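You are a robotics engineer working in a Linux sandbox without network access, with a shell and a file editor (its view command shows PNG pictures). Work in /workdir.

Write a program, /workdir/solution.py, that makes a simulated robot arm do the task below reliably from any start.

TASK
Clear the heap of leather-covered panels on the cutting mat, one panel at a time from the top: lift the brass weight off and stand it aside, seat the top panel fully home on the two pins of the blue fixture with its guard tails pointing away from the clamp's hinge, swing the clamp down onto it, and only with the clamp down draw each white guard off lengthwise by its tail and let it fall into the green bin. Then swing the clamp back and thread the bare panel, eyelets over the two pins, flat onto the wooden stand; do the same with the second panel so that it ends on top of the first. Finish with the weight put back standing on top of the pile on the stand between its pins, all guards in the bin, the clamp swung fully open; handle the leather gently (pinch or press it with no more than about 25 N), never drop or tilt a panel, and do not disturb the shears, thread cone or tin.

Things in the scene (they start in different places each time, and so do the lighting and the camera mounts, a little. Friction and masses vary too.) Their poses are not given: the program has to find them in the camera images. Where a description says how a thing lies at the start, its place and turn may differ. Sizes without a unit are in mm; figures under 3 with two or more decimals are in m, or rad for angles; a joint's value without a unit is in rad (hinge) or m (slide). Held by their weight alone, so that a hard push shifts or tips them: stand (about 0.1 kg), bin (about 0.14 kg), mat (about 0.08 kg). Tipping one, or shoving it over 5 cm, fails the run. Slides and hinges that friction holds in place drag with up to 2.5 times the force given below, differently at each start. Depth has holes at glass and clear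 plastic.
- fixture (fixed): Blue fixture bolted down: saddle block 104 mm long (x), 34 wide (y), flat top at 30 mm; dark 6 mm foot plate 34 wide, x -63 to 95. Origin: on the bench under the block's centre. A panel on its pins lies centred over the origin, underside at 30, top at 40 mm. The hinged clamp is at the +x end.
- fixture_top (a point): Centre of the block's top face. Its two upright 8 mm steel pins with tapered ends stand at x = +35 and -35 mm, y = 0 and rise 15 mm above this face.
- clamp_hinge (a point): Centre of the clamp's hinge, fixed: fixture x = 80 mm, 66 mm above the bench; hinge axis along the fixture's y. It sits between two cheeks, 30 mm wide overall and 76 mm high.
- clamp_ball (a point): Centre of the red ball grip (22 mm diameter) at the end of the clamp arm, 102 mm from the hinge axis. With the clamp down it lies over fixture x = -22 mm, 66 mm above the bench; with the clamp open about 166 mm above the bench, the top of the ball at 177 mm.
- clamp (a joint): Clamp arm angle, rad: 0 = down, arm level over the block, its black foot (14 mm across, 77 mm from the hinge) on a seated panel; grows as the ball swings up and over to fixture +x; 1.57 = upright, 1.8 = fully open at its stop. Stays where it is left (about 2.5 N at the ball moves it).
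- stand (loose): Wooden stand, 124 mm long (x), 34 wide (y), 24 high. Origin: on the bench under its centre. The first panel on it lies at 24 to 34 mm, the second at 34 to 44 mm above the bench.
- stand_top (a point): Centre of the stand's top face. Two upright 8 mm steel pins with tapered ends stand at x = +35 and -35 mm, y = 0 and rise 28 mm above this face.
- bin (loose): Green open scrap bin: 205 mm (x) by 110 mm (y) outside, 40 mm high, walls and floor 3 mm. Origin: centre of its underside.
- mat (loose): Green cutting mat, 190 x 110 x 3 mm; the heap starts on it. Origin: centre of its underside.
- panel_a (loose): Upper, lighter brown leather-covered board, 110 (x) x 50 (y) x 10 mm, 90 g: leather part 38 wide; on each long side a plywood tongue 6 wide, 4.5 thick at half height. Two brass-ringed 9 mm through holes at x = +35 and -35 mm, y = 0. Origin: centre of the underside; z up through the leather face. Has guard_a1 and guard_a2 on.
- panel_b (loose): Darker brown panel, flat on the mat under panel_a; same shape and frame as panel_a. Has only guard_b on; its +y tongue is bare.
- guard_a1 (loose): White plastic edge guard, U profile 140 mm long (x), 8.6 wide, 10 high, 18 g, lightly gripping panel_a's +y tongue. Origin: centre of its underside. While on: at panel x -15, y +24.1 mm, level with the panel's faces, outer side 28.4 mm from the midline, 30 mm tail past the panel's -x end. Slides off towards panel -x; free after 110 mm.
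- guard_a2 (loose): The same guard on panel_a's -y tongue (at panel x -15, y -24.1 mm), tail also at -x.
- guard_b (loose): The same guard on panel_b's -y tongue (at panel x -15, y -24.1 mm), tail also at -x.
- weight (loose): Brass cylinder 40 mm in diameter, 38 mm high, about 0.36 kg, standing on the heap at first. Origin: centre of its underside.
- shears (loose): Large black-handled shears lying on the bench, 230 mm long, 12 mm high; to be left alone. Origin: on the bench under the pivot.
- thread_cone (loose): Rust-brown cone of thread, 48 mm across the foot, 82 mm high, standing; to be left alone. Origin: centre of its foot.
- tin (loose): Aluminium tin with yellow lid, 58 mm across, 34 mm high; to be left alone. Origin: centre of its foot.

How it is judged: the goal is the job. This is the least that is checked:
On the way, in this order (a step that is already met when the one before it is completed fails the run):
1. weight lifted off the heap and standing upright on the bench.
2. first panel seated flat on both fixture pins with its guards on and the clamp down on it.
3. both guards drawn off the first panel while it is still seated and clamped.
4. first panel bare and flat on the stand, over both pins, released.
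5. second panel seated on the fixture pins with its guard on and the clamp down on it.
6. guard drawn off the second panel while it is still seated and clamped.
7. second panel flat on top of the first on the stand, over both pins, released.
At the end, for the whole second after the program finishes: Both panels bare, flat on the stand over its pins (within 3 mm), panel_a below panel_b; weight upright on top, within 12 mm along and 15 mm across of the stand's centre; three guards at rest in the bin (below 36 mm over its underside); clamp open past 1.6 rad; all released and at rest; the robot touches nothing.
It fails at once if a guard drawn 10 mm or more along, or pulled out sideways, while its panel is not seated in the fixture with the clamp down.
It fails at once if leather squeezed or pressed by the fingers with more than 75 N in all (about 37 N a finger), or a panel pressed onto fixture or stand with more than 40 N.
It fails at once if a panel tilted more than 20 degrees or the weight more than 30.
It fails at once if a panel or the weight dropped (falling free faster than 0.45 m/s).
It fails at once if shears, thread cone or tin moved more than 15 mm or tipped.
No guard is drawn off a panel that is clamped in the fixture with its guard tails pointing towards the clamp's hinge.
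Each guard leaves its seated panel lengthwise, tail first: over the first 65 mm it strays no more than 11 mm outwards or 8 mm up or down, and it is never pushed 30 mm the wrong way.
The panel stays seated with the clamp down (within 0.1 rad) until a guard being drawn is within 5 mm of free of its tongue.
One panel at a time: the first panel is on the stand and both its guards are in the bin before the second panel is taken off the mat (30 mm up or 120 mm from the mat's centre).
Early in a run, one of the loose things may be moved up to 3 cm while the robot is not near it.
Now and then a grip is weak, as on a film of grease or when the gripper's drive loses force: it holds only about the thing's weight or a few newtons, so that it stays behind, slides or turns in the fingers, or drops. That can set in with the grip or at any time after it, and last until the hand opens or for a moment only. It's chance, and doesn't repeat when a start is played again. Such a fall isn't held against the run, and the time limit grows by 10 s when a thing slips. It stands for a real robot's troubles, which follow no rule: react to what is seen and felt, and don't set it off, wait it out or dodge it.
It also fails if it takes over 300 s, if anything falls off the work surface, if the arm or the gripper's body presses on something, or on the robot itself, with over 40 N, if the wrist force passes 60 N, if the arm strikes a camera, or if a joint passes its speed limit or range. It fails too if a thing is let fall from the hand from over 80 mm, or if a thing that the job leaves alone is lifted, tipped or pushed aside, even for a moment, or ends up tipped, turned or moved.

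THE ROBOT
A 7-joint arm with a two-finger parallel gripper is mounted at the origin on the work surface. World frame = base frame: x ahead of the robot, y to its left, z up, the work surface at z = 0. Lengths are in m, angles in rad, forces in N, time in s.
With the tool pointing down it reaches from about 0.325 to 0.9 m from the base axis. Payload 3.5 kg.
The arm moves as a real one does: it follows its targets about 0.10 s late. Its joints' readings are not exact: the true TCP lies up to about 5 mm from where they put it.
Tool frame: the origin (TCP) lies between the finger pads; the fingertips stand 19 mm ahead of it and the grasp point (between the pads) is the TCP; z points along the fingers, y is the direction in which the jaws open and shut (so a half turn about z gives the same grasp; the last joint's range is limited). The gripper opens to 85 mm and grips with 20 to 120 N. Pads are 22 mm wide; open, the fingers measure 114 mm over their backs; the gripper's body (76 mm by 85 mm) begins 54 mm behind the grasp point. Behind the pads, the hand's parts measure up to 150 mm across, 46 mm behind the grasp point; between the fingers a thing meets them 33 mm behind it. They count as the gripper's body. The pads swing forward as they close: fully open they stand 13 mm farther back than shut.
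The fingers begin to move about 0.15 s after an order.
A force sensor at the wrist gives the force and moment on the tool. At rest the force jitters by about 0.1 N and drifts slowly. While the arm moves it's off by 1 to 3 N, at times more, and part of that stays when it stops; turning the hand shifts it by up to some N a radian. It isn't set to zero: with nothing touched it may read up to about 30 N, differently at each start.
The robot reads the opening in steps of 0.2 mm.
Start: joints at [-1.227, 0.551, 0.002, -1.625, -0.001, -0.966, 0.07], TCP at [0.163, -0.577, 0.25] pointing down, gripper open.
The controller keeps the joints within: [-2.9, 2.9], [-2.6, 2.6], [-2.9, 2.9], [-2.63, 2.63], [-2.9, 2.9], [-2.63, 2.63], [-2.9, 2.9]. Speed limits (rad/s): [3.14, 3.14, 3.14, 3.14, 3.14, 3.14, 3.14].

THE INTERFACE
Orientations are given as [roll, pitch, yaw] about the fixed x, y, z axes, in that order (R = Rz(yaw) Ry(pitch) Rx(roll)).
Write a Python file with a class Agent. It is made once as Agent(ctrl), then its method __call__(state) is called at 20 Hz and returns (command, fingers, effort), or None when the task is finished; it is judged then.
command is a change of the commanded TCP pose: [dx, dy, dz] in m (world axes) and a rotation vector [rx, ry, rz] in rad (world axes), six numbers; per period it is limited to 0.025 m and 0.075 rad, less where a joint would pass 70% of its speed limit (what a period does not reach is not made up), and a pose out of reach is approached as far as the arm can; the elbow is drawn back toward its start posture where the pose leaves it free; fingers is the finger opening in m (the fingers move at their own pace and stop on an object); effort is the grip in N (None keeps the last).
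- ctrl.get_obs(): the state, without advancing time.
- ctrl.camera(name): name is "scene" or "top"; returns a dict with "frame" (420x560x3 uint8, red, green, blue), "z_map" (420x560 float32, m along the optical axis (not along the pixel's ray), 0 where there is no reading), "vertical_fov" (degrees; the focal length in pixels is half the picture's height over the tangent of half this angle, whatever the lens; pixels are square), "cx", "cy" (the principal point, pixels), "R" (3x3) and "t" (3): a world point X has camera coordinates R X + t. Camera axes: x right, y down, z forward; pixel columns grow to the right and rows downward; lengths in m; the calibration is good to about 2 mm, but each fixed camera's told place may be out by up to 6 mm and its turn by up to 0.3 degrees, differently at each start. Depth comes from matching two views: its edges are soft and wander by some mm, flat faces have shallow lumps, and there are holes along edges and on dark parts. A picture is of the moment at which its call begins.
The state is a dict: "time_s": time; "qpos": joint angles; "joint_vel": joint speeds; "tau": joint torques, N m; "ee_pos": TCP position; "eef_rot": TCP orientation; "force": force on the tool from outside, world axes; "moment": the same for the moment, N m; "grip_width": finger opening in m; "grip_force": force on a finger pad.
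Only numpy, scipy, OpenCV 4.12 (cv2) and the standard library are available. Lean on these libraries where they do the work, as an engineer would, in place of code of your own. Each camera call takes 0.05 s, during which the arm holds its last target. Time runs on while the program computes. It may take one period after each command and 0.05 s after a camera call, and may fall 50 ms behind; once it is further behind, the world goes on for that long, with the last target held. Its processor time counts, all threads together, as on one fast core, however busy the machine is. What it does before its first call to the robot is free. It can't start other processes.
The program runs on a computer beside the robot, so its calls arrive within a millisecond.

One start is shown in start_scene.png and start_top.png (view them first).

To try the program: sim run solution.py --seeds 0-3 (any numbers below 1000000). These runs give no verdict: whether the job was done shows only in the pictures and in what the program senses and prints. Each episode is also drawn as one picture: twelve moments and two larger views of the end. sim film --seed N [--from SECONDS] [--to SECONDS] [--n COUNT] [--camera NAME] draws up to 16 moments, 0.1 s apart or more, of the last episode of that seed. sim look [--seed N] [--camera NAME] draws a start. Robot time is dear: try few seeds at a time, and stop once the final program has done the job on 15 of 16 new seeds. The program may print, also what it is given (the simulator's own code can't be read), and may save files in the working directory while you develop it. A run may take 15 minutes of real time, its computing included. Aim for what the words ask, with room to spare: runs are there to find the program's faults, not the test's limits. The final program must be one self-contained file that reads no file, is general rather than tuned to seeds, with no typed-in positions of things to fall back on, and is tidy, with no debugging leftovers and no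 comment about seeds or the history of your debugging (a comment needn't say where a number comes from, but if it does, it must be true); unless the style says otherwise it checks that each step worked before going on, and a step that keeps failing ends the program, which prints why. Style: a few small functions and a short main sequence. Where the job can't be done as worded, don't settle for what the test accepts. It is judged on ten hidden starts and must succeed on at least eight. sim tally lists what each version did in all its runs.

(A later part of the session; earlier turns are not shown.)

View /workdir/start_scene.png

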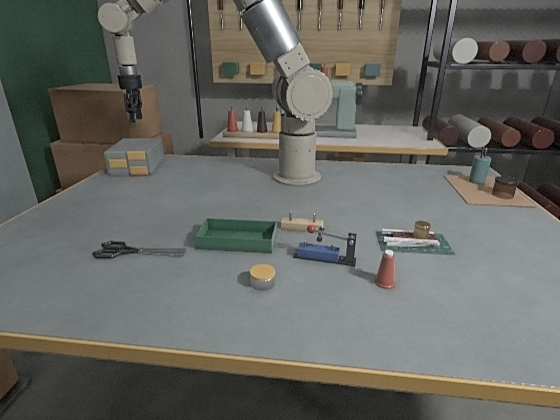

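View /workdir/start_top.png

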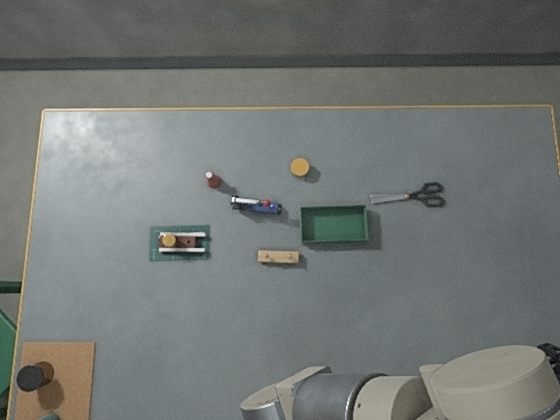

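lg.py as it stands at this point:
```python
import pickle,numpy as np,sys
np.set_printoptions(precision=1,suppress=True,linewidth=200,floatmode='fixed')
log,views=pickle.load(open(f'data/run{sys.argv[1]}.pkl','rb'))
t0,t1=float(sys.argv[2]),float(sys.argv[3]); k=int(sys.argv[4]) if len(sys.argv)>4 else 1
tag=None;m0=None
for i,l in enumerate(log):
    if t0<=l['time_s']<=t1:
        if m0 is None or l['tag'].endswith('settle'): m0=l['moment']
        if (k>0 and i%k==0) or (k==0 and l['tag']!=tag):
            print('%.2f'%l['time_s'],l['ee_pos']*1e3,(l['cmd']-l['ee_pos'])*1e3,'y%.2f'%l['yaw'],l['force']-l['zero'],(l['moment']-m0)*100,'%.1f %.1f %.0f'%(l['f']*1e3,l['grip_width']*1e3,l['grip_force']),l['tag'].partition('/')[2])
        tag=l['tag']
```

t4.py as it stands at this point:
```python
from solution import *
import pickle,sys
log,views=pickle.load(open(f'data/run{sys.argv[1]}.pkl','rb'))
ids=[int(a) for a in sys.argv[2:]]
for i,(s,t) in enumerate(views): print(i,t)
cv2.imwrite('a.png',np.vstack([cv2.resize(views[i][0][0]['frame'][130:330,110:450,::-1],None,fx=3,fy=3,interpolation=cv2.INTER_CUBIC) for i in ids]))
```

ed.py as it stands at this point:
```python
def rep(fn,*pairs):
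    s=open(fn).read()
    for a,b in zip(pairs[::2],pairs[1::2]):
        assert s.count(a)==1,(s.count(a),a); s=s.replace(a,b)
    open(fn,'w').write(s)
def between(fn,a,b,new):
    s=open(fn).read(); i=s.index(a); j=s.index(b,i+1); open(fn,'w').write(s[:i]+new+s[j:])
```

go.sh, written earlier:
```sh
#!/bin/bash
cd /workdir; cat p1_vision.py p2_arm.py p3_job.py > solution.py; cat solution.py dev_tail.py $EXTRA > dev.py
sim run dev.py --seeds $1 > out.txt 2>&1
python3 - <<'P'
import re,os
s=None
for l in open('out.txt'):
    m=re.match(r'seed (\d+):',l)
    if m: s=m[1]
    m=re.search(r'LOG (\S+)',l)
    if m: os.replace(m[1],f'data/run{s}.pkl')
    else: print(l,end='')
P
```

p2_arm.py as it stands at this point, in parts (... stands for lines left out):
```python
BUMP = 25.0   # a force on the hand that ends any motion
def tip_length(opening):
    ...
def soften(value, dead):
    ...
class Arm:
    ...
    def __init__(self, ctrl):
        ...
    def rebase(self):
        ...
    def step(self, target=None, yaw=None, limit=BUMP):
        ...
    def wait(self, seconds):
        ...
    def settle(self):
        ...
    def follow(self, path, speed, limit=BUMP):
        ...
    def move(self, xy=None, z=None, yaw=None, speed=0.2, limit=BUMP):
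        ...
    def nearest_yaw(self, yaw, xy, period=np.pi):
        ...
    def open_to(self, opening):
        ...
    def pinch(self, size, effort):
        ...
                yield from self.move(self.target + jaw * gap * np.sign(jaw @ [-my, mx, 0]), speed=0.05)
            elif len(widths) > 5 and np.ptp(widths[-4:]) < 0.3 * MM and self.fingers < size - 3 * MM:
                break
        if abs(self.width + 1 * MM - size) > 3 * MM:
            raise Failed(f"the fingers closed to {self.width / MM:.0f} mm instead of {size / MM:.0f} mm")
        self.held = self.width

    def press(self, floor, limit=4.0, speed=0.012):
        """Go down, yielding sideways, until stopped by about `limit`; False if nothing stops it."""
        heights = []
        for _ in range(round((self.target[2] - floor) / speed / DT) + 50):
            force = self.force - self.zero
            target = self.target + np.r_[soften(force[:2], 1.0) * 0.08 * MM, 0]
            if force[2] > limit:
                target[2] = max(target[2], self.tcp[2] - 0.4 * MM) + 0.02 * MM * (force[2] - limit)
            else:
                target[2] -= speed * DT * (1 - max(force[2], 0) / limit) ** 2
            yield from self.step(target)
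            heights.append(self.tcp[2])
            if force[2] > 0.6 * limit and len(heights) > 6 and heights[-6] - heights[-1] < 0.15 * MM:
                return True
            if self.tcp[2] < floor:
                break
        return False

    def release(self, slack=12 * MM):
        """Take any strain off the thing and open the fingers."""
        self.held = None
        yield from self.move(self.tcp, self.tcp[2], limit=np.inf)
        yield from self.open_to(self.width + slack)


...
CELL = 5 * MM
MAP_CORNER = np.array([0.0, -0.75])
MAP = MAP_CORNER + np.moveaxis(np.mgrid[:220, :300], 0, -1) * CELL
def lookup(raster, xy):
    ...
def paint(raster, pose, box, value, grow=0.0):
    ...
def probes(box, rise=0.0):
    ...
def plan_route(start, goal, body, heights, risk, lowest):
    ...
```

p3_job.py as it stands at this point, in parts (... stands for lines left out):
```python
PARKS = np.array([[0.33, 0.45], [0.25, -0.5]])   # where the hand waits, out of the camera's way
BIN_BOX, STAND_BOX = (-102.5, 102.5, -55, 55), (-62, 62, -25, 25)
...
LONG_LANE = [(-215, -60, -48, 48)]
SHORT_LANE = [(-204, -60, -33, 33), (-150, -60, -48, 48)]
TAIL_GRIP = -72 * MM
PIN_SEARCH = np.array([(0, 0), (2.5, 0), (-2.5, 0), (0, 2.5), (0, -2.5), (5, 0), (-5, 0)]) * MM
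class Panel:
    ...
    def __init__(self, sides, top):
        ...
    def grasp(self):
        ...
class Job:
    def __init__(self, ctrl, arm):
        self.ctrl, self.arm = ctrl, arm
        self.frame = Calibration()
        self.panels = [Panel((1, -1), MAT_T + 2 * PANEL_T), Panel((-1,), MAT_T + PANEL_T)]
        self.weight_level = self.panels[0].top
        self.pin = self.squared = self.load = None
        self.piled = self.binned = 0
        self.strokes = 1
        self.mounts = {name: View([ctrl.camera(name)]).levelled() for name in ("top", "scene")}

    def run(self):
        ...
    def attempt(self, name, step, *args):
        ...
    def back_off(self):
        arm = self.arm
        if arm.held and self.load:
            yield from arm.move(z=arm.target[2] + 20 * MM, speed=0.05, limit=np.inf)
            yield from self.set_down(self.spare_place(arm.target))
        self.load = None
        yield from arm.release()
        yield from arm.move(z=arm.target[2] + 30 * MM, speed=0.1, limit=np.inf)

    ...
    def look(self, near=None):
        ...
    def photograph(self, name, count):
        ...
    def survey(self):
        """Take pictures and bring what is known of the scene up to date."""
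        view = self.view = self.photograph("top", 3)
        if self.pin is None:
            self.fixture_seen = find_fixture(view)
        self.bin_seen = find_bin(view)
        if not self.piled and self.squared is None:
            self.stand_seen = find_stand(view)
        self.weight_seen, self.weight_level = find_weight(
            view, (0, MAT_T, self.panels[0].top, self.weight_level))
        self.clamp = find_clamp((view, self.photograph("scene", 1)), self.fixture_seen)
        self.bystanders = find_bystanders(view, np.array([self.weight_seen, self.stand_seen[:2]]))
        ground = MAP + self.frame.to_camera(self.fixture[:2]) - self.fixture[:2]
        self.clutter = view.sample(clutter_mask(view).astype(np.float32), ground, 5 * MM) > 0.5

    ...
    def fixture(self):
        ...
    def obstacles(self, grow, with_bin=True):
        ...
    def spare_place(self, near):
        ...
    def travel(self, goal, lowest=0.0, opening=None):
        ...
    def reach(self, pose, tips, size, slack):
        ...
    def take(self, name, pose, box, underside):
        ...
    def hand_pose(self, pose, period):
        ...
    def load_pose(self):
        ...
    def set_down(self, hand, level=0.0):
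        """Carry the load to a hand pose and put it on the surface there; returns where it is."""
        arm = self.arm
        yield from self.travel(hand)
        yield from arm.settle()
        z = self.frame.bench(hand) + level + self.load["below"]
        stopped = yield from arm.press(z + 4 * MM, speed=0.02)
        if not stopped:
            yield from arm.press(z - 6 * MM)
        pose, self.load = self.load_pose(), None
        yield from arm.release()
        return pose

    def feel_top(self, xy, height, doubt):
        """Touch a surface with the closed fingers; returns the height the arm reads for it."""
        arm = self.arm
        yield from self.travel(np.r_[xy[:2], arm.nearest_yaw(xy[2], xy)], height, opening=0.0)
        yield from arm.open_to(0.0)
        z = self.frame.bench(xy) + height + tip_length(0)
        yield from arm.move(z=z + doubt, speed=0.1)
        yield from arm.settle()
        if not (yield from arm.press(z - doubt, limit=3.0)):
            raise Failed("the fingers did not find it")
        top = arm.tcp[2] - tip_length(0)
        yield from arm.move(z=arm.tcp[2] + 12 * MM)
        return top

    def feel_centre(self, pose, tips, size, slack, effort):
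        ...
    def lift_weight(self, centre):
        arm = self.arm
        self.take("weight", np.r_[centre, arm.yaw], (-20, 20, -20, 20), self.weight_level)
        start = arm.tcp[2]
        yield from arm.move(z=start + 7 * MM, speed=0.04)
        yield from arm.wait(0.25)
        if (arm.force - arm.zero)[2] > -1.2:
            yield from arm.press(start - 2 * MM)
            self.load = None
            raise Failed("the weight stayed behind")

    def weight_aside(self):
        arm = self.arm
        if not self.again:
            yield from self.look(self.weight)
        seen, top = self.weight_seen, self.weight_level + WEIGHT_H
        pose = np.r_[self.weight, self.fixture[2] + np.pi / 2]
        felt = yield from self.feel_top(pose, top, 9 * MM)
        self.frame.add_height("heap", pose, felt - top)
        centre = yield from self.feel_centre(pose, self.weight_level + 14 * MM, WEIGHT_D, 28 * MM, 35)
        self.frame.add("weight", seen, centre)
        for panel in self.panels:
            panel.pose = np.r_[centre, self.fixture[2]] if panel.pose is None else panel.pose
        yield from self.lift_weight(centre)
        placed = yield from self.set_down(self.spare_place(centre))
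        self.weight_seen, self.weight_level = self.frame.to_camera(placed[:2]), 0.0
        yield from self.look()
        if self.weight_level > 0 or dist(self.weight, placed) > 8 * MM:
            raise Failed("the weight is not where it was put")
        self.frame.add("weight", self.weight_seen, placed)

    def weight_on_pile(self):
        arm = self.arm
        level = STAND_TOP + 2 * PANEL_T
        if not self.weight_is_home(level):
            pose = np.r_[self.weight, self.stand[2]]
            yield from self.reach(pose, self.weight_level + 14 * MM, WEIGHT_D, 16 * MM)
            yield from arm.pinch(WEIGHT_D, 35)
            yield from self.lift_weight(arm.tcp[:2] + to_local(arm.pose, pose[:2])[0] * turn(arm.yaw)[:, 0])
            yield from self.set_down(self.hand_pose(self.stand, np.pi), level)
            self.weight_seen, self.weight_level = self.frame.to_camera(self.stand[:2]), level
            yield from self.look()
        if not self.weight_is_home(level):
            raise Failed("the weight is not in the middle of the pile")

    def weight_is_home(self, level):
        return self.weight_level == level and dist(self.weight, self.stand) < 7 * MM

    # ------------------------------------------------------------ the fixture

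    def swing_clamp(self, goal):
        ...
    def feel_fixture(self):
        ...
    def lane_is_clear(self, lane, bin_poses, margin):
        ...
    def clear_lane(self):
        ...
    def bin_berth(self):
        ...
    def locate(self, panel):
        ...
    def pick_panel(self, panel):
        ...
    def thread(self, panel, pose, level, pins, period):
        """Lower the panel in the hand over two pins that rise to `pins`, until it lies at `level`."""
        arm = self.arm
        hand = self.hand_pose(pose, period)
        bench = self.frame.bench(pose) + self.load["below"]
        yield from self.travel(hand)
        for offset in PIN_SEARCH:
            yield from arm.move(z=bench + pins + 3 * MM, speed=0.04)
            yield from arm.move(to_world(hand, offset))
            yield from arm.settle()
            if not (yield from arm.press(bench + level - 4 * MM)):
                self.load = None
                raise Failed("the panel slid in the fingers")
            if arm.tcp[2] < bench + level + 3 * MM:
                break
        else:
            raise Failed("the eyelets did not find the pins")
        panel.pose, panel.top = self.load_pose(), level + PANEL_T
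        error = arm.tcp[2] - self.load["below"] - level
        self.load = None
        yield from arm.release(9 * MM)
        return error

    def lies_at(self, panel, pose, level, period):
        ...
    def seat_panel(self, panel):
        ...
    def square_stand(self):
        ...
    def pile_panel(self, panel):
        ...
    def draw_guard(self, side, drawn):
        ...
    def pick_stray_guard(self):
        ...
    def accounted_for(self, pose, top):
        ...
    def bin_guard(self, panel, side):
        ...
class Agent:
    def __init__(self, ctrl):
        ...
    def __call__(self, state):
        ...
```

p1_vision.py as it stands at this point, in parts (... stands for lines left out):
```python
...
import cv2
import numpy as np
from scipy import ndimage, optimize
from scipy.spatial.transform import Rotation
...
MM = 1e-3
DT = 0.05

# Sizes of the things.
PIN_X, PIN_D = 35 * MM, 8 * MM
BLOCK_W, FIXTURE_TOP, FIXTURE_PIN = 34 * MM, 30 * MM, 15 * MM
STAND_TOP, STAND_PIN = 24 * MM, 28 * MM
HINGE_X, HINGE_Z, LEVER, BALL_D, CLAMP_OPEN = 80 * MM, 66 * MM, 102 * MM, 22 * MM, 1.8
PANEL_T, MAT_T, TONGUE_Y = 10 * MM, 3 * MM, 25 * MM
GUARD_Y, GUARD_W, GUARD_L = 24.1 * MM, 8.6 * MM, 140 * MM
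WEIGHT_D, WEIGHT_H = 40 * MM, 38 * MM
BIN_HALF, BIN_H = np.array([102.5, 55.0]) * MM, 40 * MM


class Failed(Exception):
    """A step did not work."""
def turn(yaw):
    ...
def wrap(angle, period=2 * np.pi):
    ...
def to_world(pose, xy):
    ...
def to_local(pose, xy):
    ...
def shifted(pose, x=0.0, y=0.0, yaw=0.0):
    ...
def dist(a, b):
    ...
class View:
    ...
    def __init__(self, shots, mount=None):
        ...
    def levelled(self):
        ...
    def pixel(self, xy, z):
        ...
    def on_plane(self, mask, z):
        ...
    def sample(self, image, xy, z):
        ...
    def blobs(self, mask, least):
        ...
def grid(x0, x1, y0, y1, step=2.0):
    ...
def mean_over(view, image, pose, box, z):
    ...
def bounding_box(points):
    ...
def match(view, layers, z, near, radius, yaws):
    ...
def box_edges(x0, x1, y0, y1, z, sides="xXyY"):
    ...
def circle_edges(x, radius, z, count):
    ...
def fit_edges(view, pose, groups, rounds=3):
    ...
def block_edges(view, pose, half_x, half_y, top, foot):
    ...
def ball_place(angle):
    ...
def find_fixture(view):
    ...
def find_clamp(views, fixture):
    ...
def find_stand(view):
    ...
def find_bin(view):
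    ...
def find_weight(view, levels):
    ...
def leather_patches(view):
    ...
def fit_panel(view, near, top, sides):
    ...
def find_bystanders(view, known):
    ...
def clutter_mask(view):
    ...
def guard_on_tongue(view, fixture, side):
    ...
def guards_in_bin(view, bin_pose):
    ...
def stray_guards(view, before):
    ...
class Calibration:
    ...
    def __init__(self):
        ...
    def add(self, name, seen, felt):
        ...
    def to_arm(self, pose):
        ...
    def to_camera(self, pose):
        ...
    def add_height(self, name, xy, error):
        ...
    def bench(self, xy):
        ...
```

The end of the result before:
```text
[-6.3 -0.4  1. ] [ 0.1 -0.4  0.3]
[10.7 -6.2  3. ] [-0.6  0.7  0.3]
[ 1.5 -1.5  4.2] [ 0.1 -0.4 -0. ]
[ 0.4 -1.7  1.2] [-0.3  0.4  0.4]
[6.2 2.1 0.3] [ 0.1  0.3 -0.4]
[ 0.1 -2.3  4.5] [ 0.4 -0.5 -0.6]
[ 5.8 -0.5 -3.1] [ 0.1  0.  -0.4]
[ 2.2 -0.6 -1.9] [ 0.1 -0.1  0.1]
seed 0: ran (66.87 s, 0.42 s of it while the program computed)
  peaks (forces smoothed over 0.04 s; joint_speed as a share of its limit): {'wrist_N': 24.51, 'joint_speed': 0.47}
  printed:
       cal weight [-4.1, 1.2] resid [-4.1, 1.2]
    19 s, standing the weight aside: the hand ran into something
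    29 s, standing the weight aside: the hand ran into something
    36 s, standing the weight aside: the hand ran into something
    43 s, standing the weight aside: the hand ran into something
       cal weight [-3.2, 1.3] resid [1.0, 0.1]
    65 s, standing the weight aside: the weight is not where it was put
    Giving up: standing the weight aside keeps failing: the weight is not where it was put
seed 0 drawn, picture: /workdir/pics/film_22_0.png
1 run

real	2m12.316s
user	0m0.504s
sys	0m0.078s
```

```bash
cd /workdir; python3 lg.py 0 12 30 0|cut -c1-170; python3 lg.py 0 18.2 19.2 2|cut -c1-170;python3 lg.py 0 52 66 0|cut -c1-170; python3 t4.py 0 4 14 >/dev/null
```

View /workdir/pics/film_22_0.png

```text
12.03 [436.9 241.9  54.4] [-0.0 -0.0  0.0] y-0.19 [-0.3  1.0  3.2] [0.0 0.0 0.0] 67.3 39.3 20 release
12.28 [436.7 241.5  54.1] [0.2 0.3 0.2] y-0.20 [ 0.0  0.1 -0.1] [-25.8  -6.4   0.6] 67.3 66.5 0 
13.97 [436.3 242.5  53.5] [ 0.6 -0.6  0.9] y-1.76 [2.6 0.6 0.5] [0.0 0.0 0.0] 67.3 67.4 0 pinch/settle
14.38 [436.9 242.0  54.4] [ 0.0 -0.1 -0.1] y-1.76 [-0.0 -0.0  0.0] [ 0.1  0.3 -0.6] 66.0 67.4 0 pinch
16.27 [432.5 242.9  54.8] [-0.5 -0.0 -0.2] y-1.76 [ 0.7 -0.2  6.2] [ -5.1 -15.7  -0.9] 33.0 39.0 35 lift_weight
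16.88 [431.5 242.7  61.7] [0.6 0.1 0.4] y-1.76 [ 0.1 -0.0 -3.4] [ 0.6 -0.3 -0.5] 33.0 38.8 36 set_down/travel
18.23 [392.7  66.7  41.4] [ 2.3  3.3 -0.6] y-1.76 [-0.3 -2.7 -3.4] [0.0 0.0 0.0] 33.0 38.8 36 set_down/settle
18.77 [395.2  70.7  40.8] [-0.2 -0.7 -1.0] y-1.76 [-0.0 -0.0  0.0] [ 0.6 -1.1 -0.1] 33.0 38.8 36 set_down/press
19.48 [394.9  69.9  31.6] [0.0 0.2 0.2] y-1.76 [-2.9  2.8 27.8] [50.8 48.7  0.1] 33.0 38.8 38 
20.07 [395.1  70.2  50.3] [-0.1 -0.1  1.2] y-1.76 [0.2 0.1 0.0] [0.1 0.2 0.2] 33.0 38.8 36 set_down/travel
20.27 [395.0  70.2  51.7] [-0.0 -0.2 -0.3] y-1.76 [-0.0 -0.2 -0.2] [0.0 0.0 0.0] 33.0 38.8 36 set_down/settle
20.52 [395.0  70.0  51.5] [-0.0  0.0 -1.0] y-1.76 [0.0 0.0 0.1] [ 0.8 -0.4 -0.2] 33.0 38.8 36 set_down/press
21.98 [395.0  70.0  31.8] [-0.2  0.3  0.6] y-1.76 [-0.4 -0.7  2.3] [-15.3   4.1  -0.7] 33.0 38.8 36 set_down/release
22.43 [395.1  70.1  32.1] [-0.0 -0.0 -0.2] y-1.76 [0.2 0.2 3.7] [ 0.4 -1.4  0.2] 50.8 50.4 0 release
22.88 [395.1  70.0  32.1] [-0.0  0.0  0.6] y-1.76 [-0.0  0.3  3.5] [ 0.9  0.3 -0.4] 62.8 62.3 0 
23.38 [395.8  70.3  60.2] [-0.7 -0.3  2.2] y-1.76 [0.0 0.2 4.0] [0.8 0.5 0.3] 62.8 62.8 0 look/travel
25.77 [328.8 447.9 204.0] [1.2 2.1 2.5] y-1.36 [-1.2  1.4  3.4] [ 1.4  5.4 -0.4] 62.8 62.8 0 look
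26.18 [330.1 449.6 206.5] [-0.0  0.2 -0.0] y-1.36 [-0.9  0.5  3.3] [-4.9  4.5 -0.2] 0.0 62.8 0 feel_top/travel
27.73 [394.7  69.4  75.5] [-1.7 -0.2 -1.5] y-0.20 [-2.9 -1.1  3.3] [-29.6   1.7  -9.8] 0.0 0.0 0 feel_top
27.98 [394.3  69.6  69.4] [-1.4 -0.4 -3.8] y-0.20 [-2.9 -0.4  3.2] [0.0 0.0 0.0] 0.0 0.0 0 feel_top/settle
28.48 [393.4  69.3  65.9] [-0.4 -0.2 -0.9] y-0.20 [-0.0 -0.0 -0.1] [ 0.2 -0.4  0.7] 0.0 0.0 0 feel_top/press
29.43 [393.0  69.1  56.2] [-0.1  0.1  0.0] y-0.20 [-2.5  2.6 25.3] [54.7 48.1 -0.3] 0.0 0.0 13 release
29.88 [393.3  68.4  56.5] [-0.3  0.7  0.2] y-0.20 [-0.6 -2.9  9.8] [-53.2  12.4  -0.0] 12.0 11.5 5 
18.23 [392.7  66.7  41.4] [ 2.3  3.3 -0.6] y-1.76 [-0.3 -2.7 -3.4] [0.0 0.0 0.0] 33.0 38.8 36 set_down/settle
18.32 [396.7  69.9  41.8] [-1.7  0.1 -0.9] y-1.76 [ 1.0  0.6 -2.9] [0.0 0.0 0.0] 33.0 38.8 36 set_down/settle
18.43 [396.1  70.4  41.6] [-1.1 -0.4 -0.8] y-1.76 [-0.6  0.1 -3.1] [0.0 0.0 0.0] 33.0 38.8 36 set_down/settle
18.52 [395.9  70.7  41.4] [-0.9 -0.7 -0.6] y-1.76 [-0.0 -0.1 -3.2] [0.0 0.0 0.0] 33.0 38.8 36 set_down/settle
18.62 [395.6  70.7  41.1] [-0.6 -0.7 -0.3] y-1.76 [-0.0  0.2 -3.5] [0.0 0.0 0.0] 33.0 38.8 36 set_down/settle
18.73 [395.3  70.7  40.9] [-0.3 -0.7 -0.1] y-1.76 [-0.1  0.1 -3.3] [0.0 0.0 0.0] 33.0 38.8 36 set_down/settle
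18.82 [395.1  70.7  40.8] [-0.1 -0.7 -2.0] y-1.76 [-0.0  0.1 -0.1] [-0.2  0.1 -0.1] 33.0 38.8 36 set_down/press
18.93 [394.9  70.6  40.0] [ 0.1 -0.6 -3.0] y-1.76 [0.0 0.1 0.2] [ 1.6  1.4 -0.4] 33.0 38.8 36 set_down/press
19.02 [395.2  69.9  38.0] [-0.2  0.1 -3.0] y-1.76 [ 0.0 -0.4 -0.1] [-2.3 -2.0  0.4] 33.0 38.8 36 set_down/press
19.12 [395.0  70.0  35.9] [-0.0  0.0 -2.8] y-1.76 [-0.2 -0.2  0.2] [ 0.5 -0.2 -0.4] 33.0 38.8 36 set_down/press
52.01 [393.6  69.2  41.3] [-0.6 -0.1 -4.0] y-0.19 [ 0.7 -0.3  1.9] [0.0 0.0 0.0] 68.0 68.0 0 reach
52.41 [392.9  69.0  31.5] [ 0.1  0.0 -0.7] y-0.19 [ 0.5 -0.4  1.7] [0.0 0.0 0.0] 68.0 68.0 0 pinch/settle
52.66 [392.5  69.1  30.7] [ 0.5 -0.0  0.2] y-0.19 [-0.1  0.1 -0.2] [-0.8  0.1  0.3] 66.7 68.0 0 pinch
54.11 [393.2  69.3  31.0] [-0.1  0.1 -0.1] y-0.19 [-0.1  1.2  4.8] [28.6  0.0  1.0] 33.0 39.3 20 release
54.66 [393.0  69.2  30.9] [0.2 0.2 0.1] y-0.19 [-0.2  0.2  0.1] [0.3 0.2 0.5] 67.3 66.5 0 
56.36 [392.9  69.7  30.4] [ 0.3 -0.4  0.6] y-1.76 [ 3.5  0.5 -0.1] [0.0 0.0 0.0] 67.3 67.4 0 pinch/settle
56.71 [393.2  69.5  31.0] [ 0.0 -0.1  0.0] y-1.76 [-0.1 -0.1  0.1] [-0.5  0.1  0.0] 66.0 67.4 0 pinch
58.11 [393.9  69.2  31.4] [-0.5  0.1 -0.1] y-1.76 [0.6 0.2 6.2] [  1.3 -18.4  -1.1] 33.0 39.0 35 lift_weight
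58.71 [392.8  69.3  38.4] [ 0.5 -0.0  0.6] y-1.76 [-0.3  0.2 -3.7] [ 1.0  0.5 -0.3] 33.0 38.8 36 set_down/travel
59.91 [393.6 -65.0  40.2] [ 1.4 -0.0  0.2] y-1.76 [ 0.2 -1.5 -3.5] [0.0 0.0 0.0] 33.0 38.8 36 set_down/settle
60.21 [395.2 -64.6  40.4] [-0.2 -0.4 -1.0] y-1.76 [-0.2  0.3  0.2] [2.6 0.1 0.1] 33.0 38.8 36 set_down/press
61.11 [395.0 -65.0  31.5] [-0.0  0.4  0.4] y-1.76 [-0.4  1.3  5.4] [28.8 -1.2  1.5] 33.0 38.8 36 set_down/release
61.56 [394.9 -64.8  31.4] [ 0.1 -0.2  0.4] y-1.76 [-0.0 -0.1  3.4] [ 2.6 -0.8 -0.1] 50.8 50.4 0 look/travel
64.21 [ 247.9 -497.7  203.1] [ 2.1 -2.3  3.1] y-1.76 [-0.7 -0.7  3.4] [-4.6  2.5 -0.1] 50.8 50.8 0 look
64.62 [ 250.5 -499.3  206.3] [-0.4 -0.6 -0.0] y-1.76 [-0.2  0.1  3.5] [ 1.0 -0.3 -0.1] 50.8 50.8 0 release
65.07 [ 250.5 -499.3  206.4] [-0.0  0.0  0.5] y-1.76 [-0.2 -0.1  3.5] [0.8 1.0 0.0] 62.8 62.3 0 
65.57 [ 250.7 -499.8  234.5] [-0.2  0.5  1.8] y-1.76 [-0.1 -0.2  4.6] [2.2 0.7 0.9] 62.8 62.8 0 
Traceback (most recent call last):
  File "/workdir/t4.py", line 6, in <module>
    cv2.imwrite('a.png',np.vstack([cv2.resize(views[i][0][0]['frame'][130:330,110:450,::-1],None,fx=3,fy=3,interpolation=cv2.INTER_CUBIC) for i in ids]))
                                              ~~~~~^^^
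IndexError: list index out of range
```

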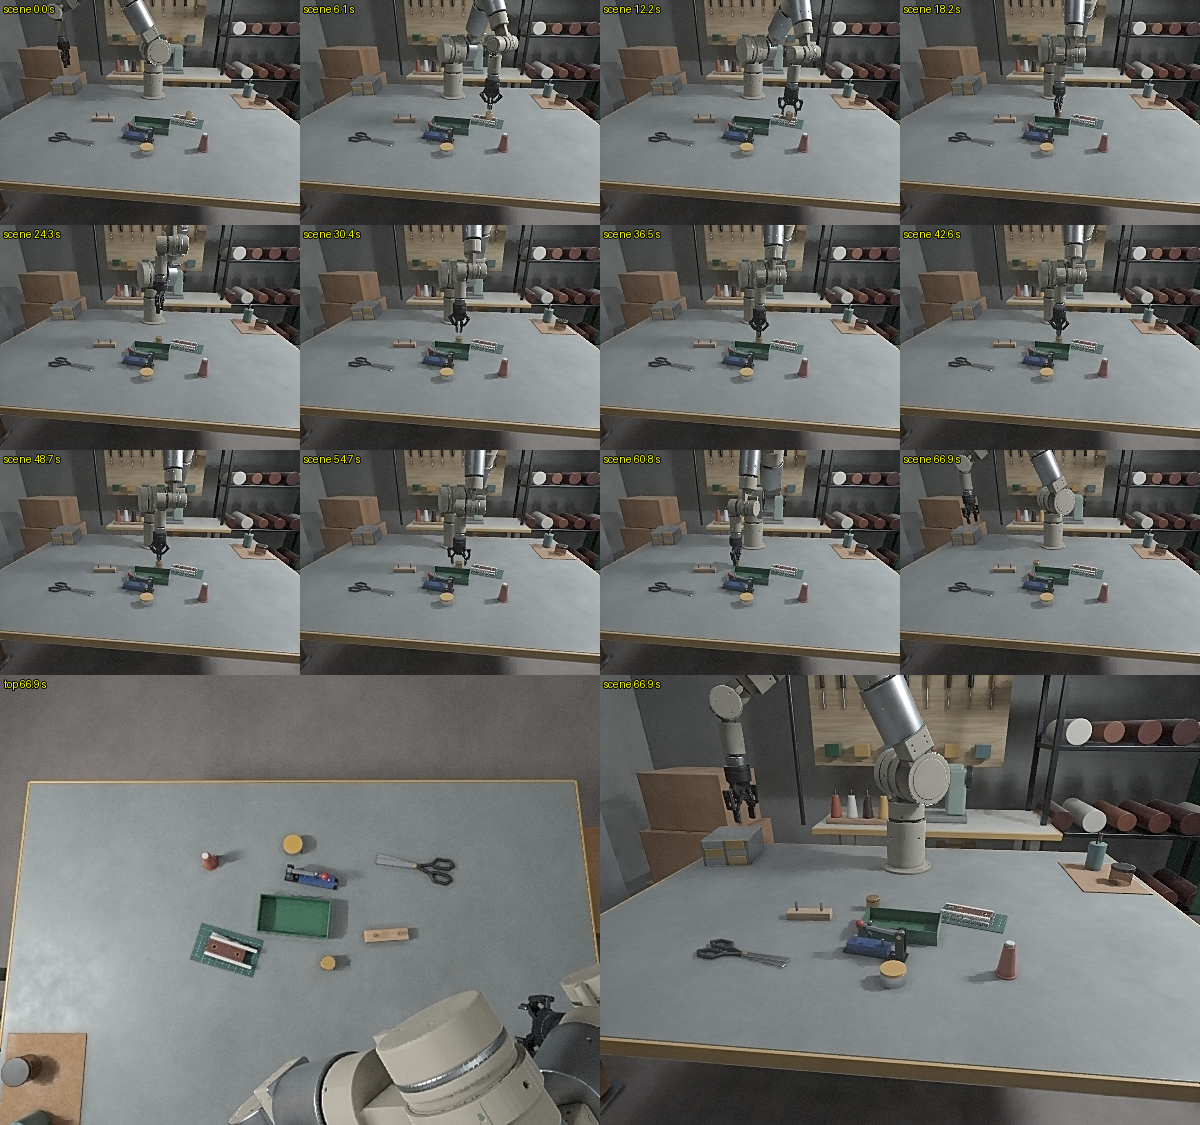

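```bash
cd /workdir; python3 - <<'E'
from ed import *
between('p2_arm.py','    def press(','    def release','''    def press(self, floor, careful, limit=4.0):
        """Go down, yielding sideways, until stopped by about `limit`; False if nothing stops it.

        It creeps through the (low, high) spans of height in `careful`, where contact is expected.
        """
        heights = []
        while self.tcp[2] > floor and len(heights) < 200:
            force = self.force - self.zero
            target = self.target + np.r_[soften(force[:2], 1.0) * 0.08 * MM, 0]
            if force[2] > limit:
                target[2] = max(target[2], self.tcp[2] - 0.4 * MM) + 0.02 * MM * min(force[2] - limit, 5)
            else:
                gap = min(max(target[2] - high, low - self.tcp[2], 0) for low, high in careful)
                target[2] -= min(0.007 + 4 * gap, 0.022) * DT * (1 - max(force[2], 0) / limit) ** 2
            yield from self.step(target, limit=35)
            heights.append(self.tcp[2])
            if force[2] > 0.6 * limit and len(heights) > 5 and heights[-5] - heights[-1] < 0.12 * MM:
                return True
        return False

''')
rep('p3_job.py','''        stopped = yield from arm.press(z + 4 * MM, speed=0.02)
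        if not stopped:
            yield from arm.press(z - 6 * MM)
''','''        yield from arm.press(z - 6 * MM, [(-1, z + 2 * MM)])
''','arm.press(z - doubt, limit=3.0)','arm.press(z - doubt, [(-1, 1)], limit=3.0)',
'arm.press(start - 2 * MM)','arm.press(start - 2 * MM, [(-1, start + 2 * MM)])',
'''arm.press(bench + level - 4 * MM)):''','''arm.press(bench + level - 4 * MM, careful)):''',
'''        yield from self.travel(hand)
        for offset''','''        careful = [(bench + pins - 4 * MM, 1), (-1, bench + level + 2 * MM)]
        yield from self.travel(hand)
        for offset''',
'self.feel_top(pose, top, 9 * MM)','self.feel_top(pose, top, 7 * MM)',
'''        self.weight_seen, self.weight_level = find_weight(
            view, (0, MAT_T, self.panels[0].top, self.weight_level))
''','''        self.weight_seen, self.weight_level = find_weight(view, (0, HEAP_TOP, PILE_TOP))
''','''Panel((1, -1), MAT_T + 2 * PANEL_T)''','Panel((1, -1), HEAP_TOP)',
'''        self.weight_level = self.panels[0].top
''','',
'''        level = STAND_TOP + 2 * PANEL_T
        if not self.weight_is_home(level):''','''        if not self.weight_is_home():''',
'self.hand_pose(self.stand, np.pi), level)','self.hand_pose(self.stand, np.pi), PILE_TOP)',
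'to_camera(self.stand[:2]), level','to_camera(self.stand[:2]), PILE_TOP',
'''        if not self.weight_is_home(level):
            raise''','''        if not self.weight_is_home():
            raise''','def weight_is_home(self, level)','def weight_is_home(self)','self.weight_level == level and','self.weight_level == PILE_TOP and',
'''        yield from arm.release()
        yield from arm.move(z=arm.target[2] + 30''','''        if arm.fingers < arm.width - 1 * MM:
            yield from arm.release()
        yield from arm.move(arm.tcp, z=arm.tcp[2] + 30''')
rep('p1_vision.py','GUARD_Y, GUARD_W,','HEAP_TOP, PILE_TOP = MAT_T + 2 * PANEL_T, STAND_TOP + 2 * PANEL_T\nGUARD_Y, GUARD_W,')
E
time ./go.sh 0
```

```text
seed 0: ran (187.77 s, 0.77 s of it while the program computed)
  peaks (forces smoothed over 0.04 s; joint_speed as a share of its limit): {'wrist_N': 18.72, 'joint_speed': 0.42}
  printed:
       cal weight [-4.1, 1.2] resid [-4.1, 1.2]
       cal weight [-2.3, 2.1] resid [1.8, 0.9]
    0-24 standing the weight aside
    24-32 opening the clamp
       cal fixture [-4.4, 2.6] resid [-2.0, 0.5]
    32-44 feeling for the fixture
    44-44 making room to draw the guards
       thread off [-0.1, 0.0] dz 0.3 tries 1
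    44-56 seating a panel
    56-64 closing the clamp
    64-75 binning a guard
    75-88 binning a guard
    88-96 opening the clamp
       thread off [-0.0, -0.1] dz -0.2 tries 1
    96-121 piling a panel on the stand
       thread off [0.8, 0.1] dz 0.0 tries 1
    121-133 seating a panel
    133-141 closing the clamp
    141-153 binning a guard
    153-161 opening the clamp
       thread off [-0.0, -0.1] dz -0.1 tries 1
    161-175 piling a panel on the stand
    175-186 putting the weight on the pile
seed 0 drawn, picture: /workdir/pics/film_23_0.png
1 run

real	5m16.262s
user	0m0.541s
sys	0m0.105s
```

View /workdir/pics/film_23_0.png

```bash
cd /workdir; cat > sm.py <<'E'
import pickle,numpy as np,sys,itertools
log,views=pickle.load(open(f'data/run{sys.argv[1]}.pkl','rb'))
for tag,g in itertools.groupby(log,key=lambda l:l['tag']):
    g=list(g); F=np.array([l['force']-l['zero'] for l in g]); n=np.linalg.norm(F,axis=1)
    held=[l['grip_force'] for l in g if l['held']]
    if n.max()>float(sys.argv[2]) : print('%.1f %.1fs'%(g[0]['time_s'],len(g)*.05),tag,F[n.argmax()].round(1),'z %.0f-%.0f'%(min(l['ee_pos'][2] for l in g)*1e3,max(l['ee_pos'][2] for l in g)*1e3),'grip %.0f-%.0f'%(min(held),max(held)) if held else '')
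E
python3 sm.py 0 6; python3 lg.py 0 67.5 71 4 | cut -c1-150; python3 lg.py 0 91.5 96 4 | cut -c1-150; time ./go.sh 1-3
```

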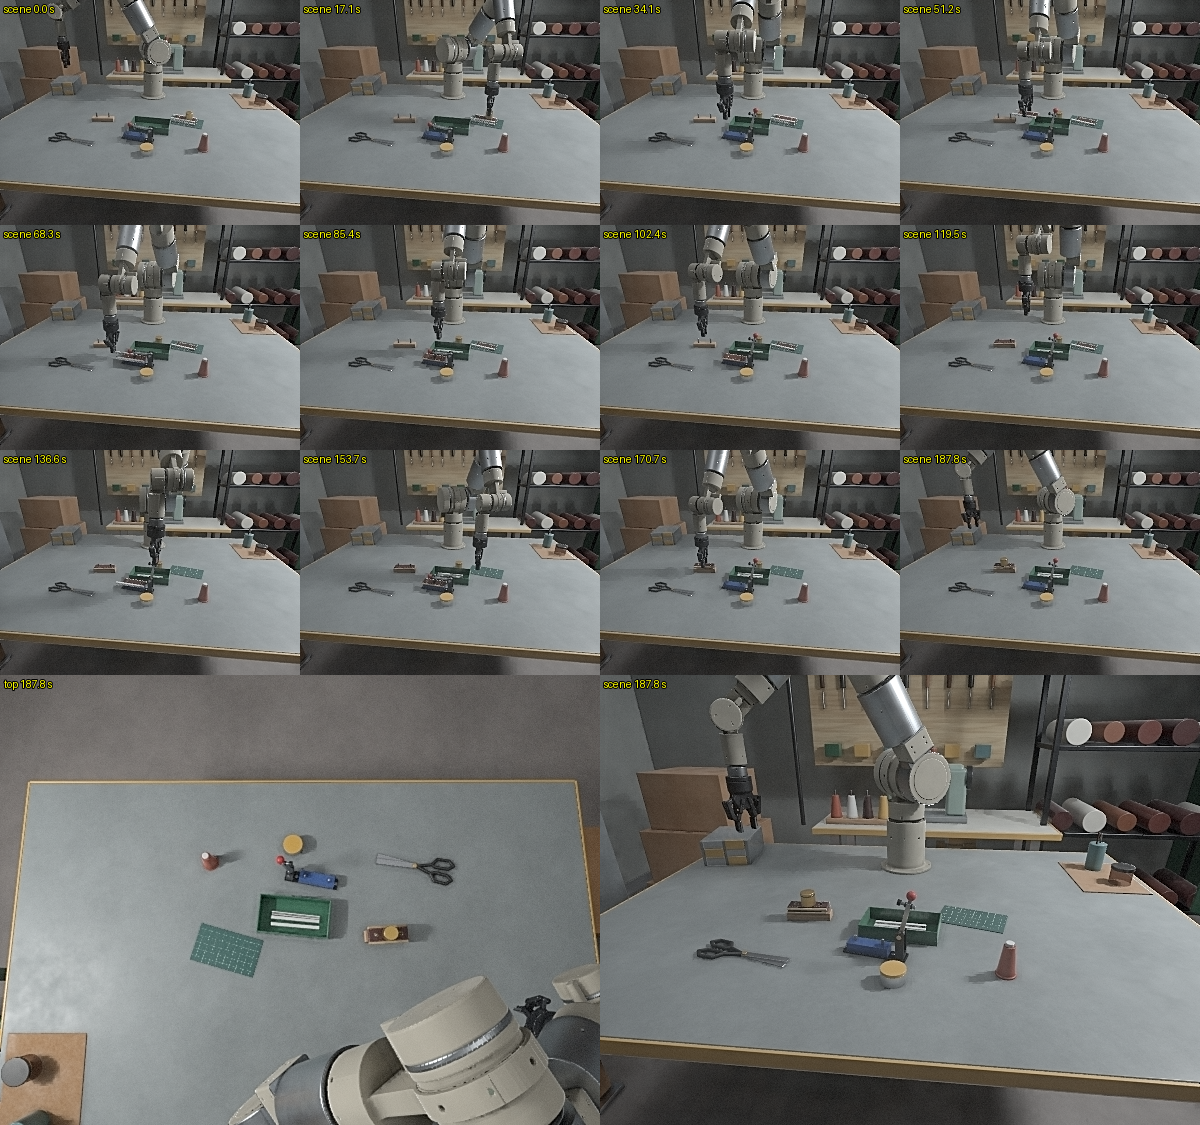

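```text
6.7 1.4s standing the weight aside/feel_top/press [-1.9  0.1 10.4] z 79-87 
16.6 0.6s standing the weight aside/lift_weight [0.7 0.  6.3] z 55-62 grip 35-36
19.1 1.1s standing the weight aside/set_down/press [-1.7  1.8 16.7] z 32-41 grip 36-37
20.2 0.5s standing the weight aside/set_down/release [-1.5  1.6 15.6] z 31-32 
23.5 2.1s opening the clamp/reach/travel [0.3 0.2 6.5] z 65-207 
28.7 3.2s opening the clamp [-3.7 -8.3  9.8] z 85-177 grip 25-27
31.8 0.5s opening the clamp/release [ -4.8 -13.3  13. ] z 173-175 
52.6 2.6s seating a panel/thread/press [-2.6 -0.1  7. ] z 46-64 grip 22-22
55.1 0.5s seating a panel/thread/release [-2.  -0.5  5.9] z 46-46 
59.8 3.9s closing the clamp [-0.8  6.4  4.2] z 67-171 grip 25-26
63.6 0.5s closing the clamp/release [-2.8  1.7 16.5] z 66-67 
92.7 3.2s opening the clamp [-3.7 -8.1  9.8] z 76-178 grip 26-27
96.0 0.5s opening the clamp/release [ -4.6 -13.6  12.4] z 174-176 
114.4 3.0s piling a panel on the stand/thread/press [-1.1  2.2 11.4] z 41-73 grip 21-22
117.3 0.5s piling a panel on the stand/thread/release [-1.2  1.5  7.9] z 41-41 
129.4 2.7s seating a panel/thread/press [-2.1  1.   8.5] z 47-65 grip 21-22
132.1 0.5s seating a panel/thread/release [-1.7  0.8  7.3] z 47-47 
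136.8 3.9s closing the clamp [-1.   0.8  9.1] z 67-171 grip 25-26
140.6 0.5s closing the clamp/release [-2.8  2.  18. ] z 66-67 
157.2 3.2s opening the clamp [-3.6 -8.5  9.5] z 76-178 grip 26-27
160.5 0.5s opening the clamp/release [ -4.6 -13.7  12.5] z 174-176 
168.2 2.6s piling a panel on the stand/thread/press [-0.8  1.7 10. ] z 51-73 grip 21-22
170.8 0.5s piling a panel on the stand/thread/release [-0.8  1.1  6. ] z 51-52 
178.8 0.6s putting the weight on the pile/lift_weight [-0.5  0.8  6. ] z 31-39 grip 36-36
181.9 1.4s putting the weight on the pile/set_down/press [-1.2  2.2  9.9] z 76-93 grip 36-37
183.3 0.5s putting the weight on the pile/set_down/release [-1.   1.1  5.8] z 76-76 
67.63 [ 600.5 -105.3   50.3] [ -2.6 -11.3  -0.1] y1.38 [0.4 1.6 1.7] [  3.4 -14.9  -0.7] 1.6 6.9 41 draw_guard
67.83 [ 597.3 -121.0   50.2] [-2.0 -9.0  0.0] y1.38 [0.4 1.4 2.4] [  9.3 -15.2   0.5] 1.6 6.9 41 draw_guard
68.03 [ 594.8 -133.6   50.0] [-2.1 -9.9  0.2] y1.38 [0.7 1.9 2.5] [ 19.3 -20.9  -1.6] 1.6 6.9 41 draw_guard
68.23 [ 591.7 -147.5   49.9] [-1.6 -9.4  0.3] y1.38 [-0.3  1.0  1.4] [  4.9 -17.0  -2.0] 1.6 6.9 41 draw_guard
68.43 [ 588.6 -160.9   50.0] [-1.2 -9.4  0.2] y1.38 [0.2 0.1 0.1] [-14.7 -11.3  -0.5] 1.6 6.9 40 draw_guard
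68.63 [ 586.6 -174.3   50.5] [-1.8 -9.5 -0.3] y1.38 [ 0.2  0.1 -0.4] [-23.8  -9.4  -0.4] 1.6 6.9 40 draw_guard
68.83 [ 584.1 -187.6   50.4] [-1.9 -9.6 -0.2] y1.38 [-0.2  0.4 -0.6] [-23.7  -9.6  -1.0] 1.6 6.9 40 draw_guard
69.03 [ 581.5 -200.9   50.2] [-1.9 -9.7 -0.1] y1.38 [-0.2  0.1 -0.2] [-21.5 -10.2  -0.3] 1.6 6.9 40 draw_guard
69.23 [ 578.8 -214.3   50.2] [-1.9 -9.7  0.0] y1.38 [-0.0  0.1 -0.2] [-23.8  -9.7  -0.8] 1.6 6.9 40 draw_guard
69.43 [ 576.2 -227.4   50.2] [-0.2 -1.7  0.0] y1.38 [ 0.3 -0.2 -0.6] [-27.7  -9.8  -0.8] 1.6 6.9 40 draw_guard
69.63 [ 576.1 -229.0   50.1] [-0.1 -0.1  3.1] y1.38 [ 0.2  0.2 -0.3] [-21.8 -10.8  -1.6] 1.6 6.9 40 travel
69.83 [ 574.9 -228.1   55.8] [ 1.1 -1.1 12.6] y1.38 [-0.4 -0.2 -1.1] [-23.5  -8.6  -0.4] 1.6 6.9 40 travel
70.03 [ 577.5 -229.6   70.9] [-6.1 -1.2 -1.8] y1.39 [0.4 0.1 0.3] [-24.7 -11.2  -0.9] 1.6 6.9 40 travel
70.23 [ 566.3 -226.8   68.2] [-7.5 30.9  0.9] y1.42 [ 0.0 -3.4  0.5] [-42.2  -6.4  -0.5] 1.6 6.9 40 travel
70.43 [ 555.8 -183.4   69.2] [-4.6 35.9 -0.1] y1.44 [-0.4  0.3 -0.4] [-23.5 -10.3  -1.2] 1.6 6.9 40 travel
70.63 [ 549.3 -134.3   69.5] [-3.7 35.6 -0.4] y1.46 [ 0.6  0.2 -0.8] [-24.3 -10.0  -0.6] 1.6 6.9 40 travel
70.83 [544.1 -85.5  69.5] [-3.0 33.9 -0.5] y1.47 [-0.1 -0.5 -0.9] [-23.8 -11.2  -0.3] 1.6 6.9 40 travel
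91.63 [633.9 -56.8  75.6] [ 0.3 -0.0  0.0] y1.38 [-0.1 -0.1  0.1] [-0.6 -0.6 -0.0] 38.1 42.0 0 pinch
91.83 [634.0 -56.8  75.7] [ 0.1 -0.0 -0.0] y1.38 [-0.0 -0.1  0.1] [-0.7 -0.0  0.3] 32.9 38.2 0 pinch
92.03 [634.2 -56.8  75.7] [-0.0  0.0  0.0] y1.38 [ 0.0 -0.2 -0.1] [-0.2 -0.3  0.5] 27.7 32.9 0 pinch
92.23 [634.3 -56.8  75.7] [-0.1 -0.0  0.0] y1.38 [ 0.1  0.1 -0.1] [ 0.2 -0.2 -0.3] 22.5 27.7 0 pinch
92.43 [634.3 -56.8  75.7] [-0.2 -0.0 -0.0] y1.38 [-0.0  0.1 -0.2] [-0.0 -0.4  0.5] 17.3 22.5 0 pinch
92.63 [634.1 -56.8  75.8] [-0.0 -0.0 -0.2] y1.38 [-0.8  0.5  2.0] [ 9.4 15.7 -0.7] 15.0 20.1 26 pinch
92.83 [634.1 -56.8  75.8] [0.0 0.4 4.4] y1.38 [-0.4  0.3  1.3] [ 5.2  5.7 -0.7] 15.0 20.1 26 
93.03 [634.1 -56.5  82.1] [ 1.2  3.1 13.9] y1.38 [ 2.9 -2.2 -6.7] [-55.7 -60.3  -1.0] 15.0 20.1 26 
93.23 [634.8 -53.3 101.0] [ 2.0  5.9 12.2] y1.38 [ 0.4 -4.4 -6.1] [-89.4   3.9   0.4] 15.0 20.1 26 
93.43 [636.0 -46.9 118.1] [ 2.6  8.3 11.0] y1.38 [-1.2 -5.7 -5.1] [-122.9   26.9    0.9] 15.0 20.1 26 
93.63 [637.8 -37.8 133.8] [ 3.2 10.8  9.3] y1.38 [-1.7 -6.5 -4.1] [-130.1   35.3    1.6] 15.0 20.1 26 
93.83 [640.0 -26.3 147.4] [ 3.7 13.3  7.2] y1.38 [-2.6 -7.7 -2.8] [-143.0   43.9   -0.1] 15.0 20.1 26 
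94.03 [642.5 -13.0 158.7] [ 4.0 15.6  4.9] y1.38 [-3.2 -7.5 -0.4] [-156.8   55.9    2.7] 15.0 20.1 26 
94.23 [645.4   2.4 167.6] [ 4.0 17.1  2.4] y1.38 [-3.6 -8.9  5.0] [-183.1   68.9    1.2] 15.0 20.1 26 
94.43 [648.7  19.4 173.8] [ 3.8 17.4 -0.5] y1.38 [-3.7 -8.7  6.3] [-178.1   77.2   -2.0] 15.0 20.1 26 
94.63 [652.0  37.3 177.0] [ 2.1 11.0 -3.0] y1.38 [-2.5 -6.3  6.4] [-140.2   61.0   -0.1] 15.0 20.1 27 
94.83 [653.9  47.1 177.5] [ 1.3  6.6 -3.4] y1.38 [-2.5 -6.1  6.0] [-130.6   49.2    0.7] 15.0 20.1 27 
95.03 [654.8  52.1 177.4] [ 1.3  6.6 -3.5] y1.38 [-2.2 -6.3  4.8] [-124.4   40.6    0.4] 15.0 20.1 27 
95.23 [655.8  57.3 177.1] [ 1.3  6.5 -3.7] y1.38 [-2.4 -5.2  5.3] [-118.0   39.9    0.6] 15.0 20.1 27 
95.43 [656.8  62.4 176.5] [ 1.2  6.3 -4.0] y1.38 [-2.1 -5.3  5.9] [-112.7   43.7   -0.6] 15.0 20.1 27 
95.63 [657.8  67.5 175.6] [ 1.1  6.1 -4.2] y1.38 [-2.5 -5.0  6.0] [-107.6   43.7   -1.8] 15.0 20.1 27 
95.83 [658.7  72.6 174.5] [ 1.0  5.9 -4.4] y1.38 [-2.4 -4.8  5.9] [-103.4   36.9   -0.9] 15.0 20.1 27 
seed 1: stopped at 300.01 s: out of time (300.01 s, 2.62 s of it while the program computed)
  peaks (forces smoothed over 0.04 s; joint_speed as a share of its limit): {'wrist_N': 16.04, 'joint_speed': 0.48}
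  printed:
       cal weight [5.8, 1.5] resid [5.8, 1.5]
       cal weight [5.3, 3.6] resid [-0.5, 2.1]
    0-23 standing the weight aside
    23-30 opening the clamp
       cal fixture [6.4, 1.6] resid [1.1, -2.0]
    30-42 feeling for the fixture
    42-42 making room to draw the guards
       thread off [1.0, -0.2] dz 0.2 tries 1
    42-53 seating a panel
    53-62 closing the clamp
    62-73 binning a guard
    73-87 binning a guard
    87-95 opening the clamp
       thread off [-0.0, -0.1] dz 0.0 tries 1
    121 s, piling a panel on the stand: the panel is not on the stand
    144 s, piling a panel on the stand: the eyelets did not find the pins
       thread off [2.5, -0.0] dz -0.4 tries 3
    95-172 piling a panel on the stand
       thread off [-0.1, -0.1] dz -0.0 tries 1
    172-184 seating a panel
    184-193 closing the clamp
    193-205 binning a guard
    205-213 opening the clamp
       thread off [-2.6, 0.0] dz -0.1 tries 3
    231 s, piling a panel on the stand: the panel is not on the stand
       thread off [-4.9, -0.0] dz -0.3 tries 7
    259 s, piling a panel on the stand: the panel is not on the stand
       thread off [-0.0, 0.0] dz -0.3 tries 1
    278 s, piling a panel on the stand: the panel is not on the stand
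       thread off [0.1, 0.0] dz -0.3 tries 1
    297 s, piling a panel on the stand: the panel is not on the stand
seed 2: ran (270.29 s, 2.09 s of it while the program computed)
  peaks (forces smoothed over 0.04 s; joint_speed as a share of its limit): {'wrist_N': 16.99, 'joint_speed': 0.45}
  printed:
       cal weight [0.1, 3.0] resid [0.1, 3.0]
       cal weight [-0.8, 4.2] resid [-1.0, 1.2]
    0-23 standing the weight aside
    23-29 opening the clamp
       cal fixture [0.3, 3.4] resid [1.2, -0.8]
    29-40 feeling for the fixture
    40-40 making room to draw the guards
       thread off [0.0, -0.1] dz 0.1 tries 1
    40-50 seating a panel
    50-59 closing the clamp
    59-70 binning a guard
    70-82 binning a guard
    82-90 opening the clamp
       thread off [-0.0, -0.1] dz -0.3 tries 1
    115 s, piling a panel on the stand: the panel is not on the stand
    137 s, piling a panel on the stand: the eyelets did not find the pins
       thread off [0.3, -0.0] dz -0.5 tries 1
    162 s, piling a panel on the stand: the panel is not on the stand
       thread off [-2.5, -0.0] dz -0.4 tries 3
    184 s, piling a panel on the stand: the panel is not on the stand
       thread off [-0.1, -0.0] dz -0.4 tries 1
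    90-203 piling a panel on the stand
       thread off [0.2, 0.1] dz 0.1 tries 1
    203-213 seating a panel
    213-222 closing the clamp
    222-233 binning a guard
    233-241 opening the clamp
       thread off [2.7, -0.0] dz -0.1 tries 2
    241-257 piling a panel on the stand
    257-269 putting the weight on the pile
seed 3: ran (183.12 s, 0.88 s of it while the program computed)
  peaks (forces smoothed over 0.04 s; joint_speed as a share of its limit): {'wrist_N': 18.58, 'joint_speed': 0.46}
  printed:
       cal weight [-0.1, 3.7] resid [-0.1, 3.7]
       cal weight [1.0, 4.3] resid [1.2, 0.5]
    0-23 standing the weight aside
    23-31 opening the clamp
       cal fixture [3.0, 2.6] resid [2.0, -1.6]
    31-42 feeling for the fixture
    42-42 making room to draw the guards
       thread off [0.2, -0.1] dz 0.4 tries 1
    42-53 seating a panel
    53-61 closing the clamp
    61-72 binning a guard
    72-85 binning a guard
    85-93 opening the clamp
       thread off [0.0, -0.1] dz 0.1 tries 1
    93-117 piling a panel on the stand
       thread off [-0.0, -0.1] dz 0.1 tries 1
    117-128 seating a panel
    128-136 closing the clamp
    136-148 binning a guard
    148-156 opening the clamp
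       thread off [-0.0, -0.1] dz -0.1 tries 1
    156-170 piling a panel on the stand
    170-182 putting the weight on the pile
seed 1 drawn, picture: /workdir/pics/film_26_1.png
seed 2 drawn, picture: /workdir/pics/film_26_2.png
seed 3 drawn, picture: /workdir/pics/film_26_3.png
3 run

real	8m32.896s
user	0m1.303s
sys	0m0.267s
```

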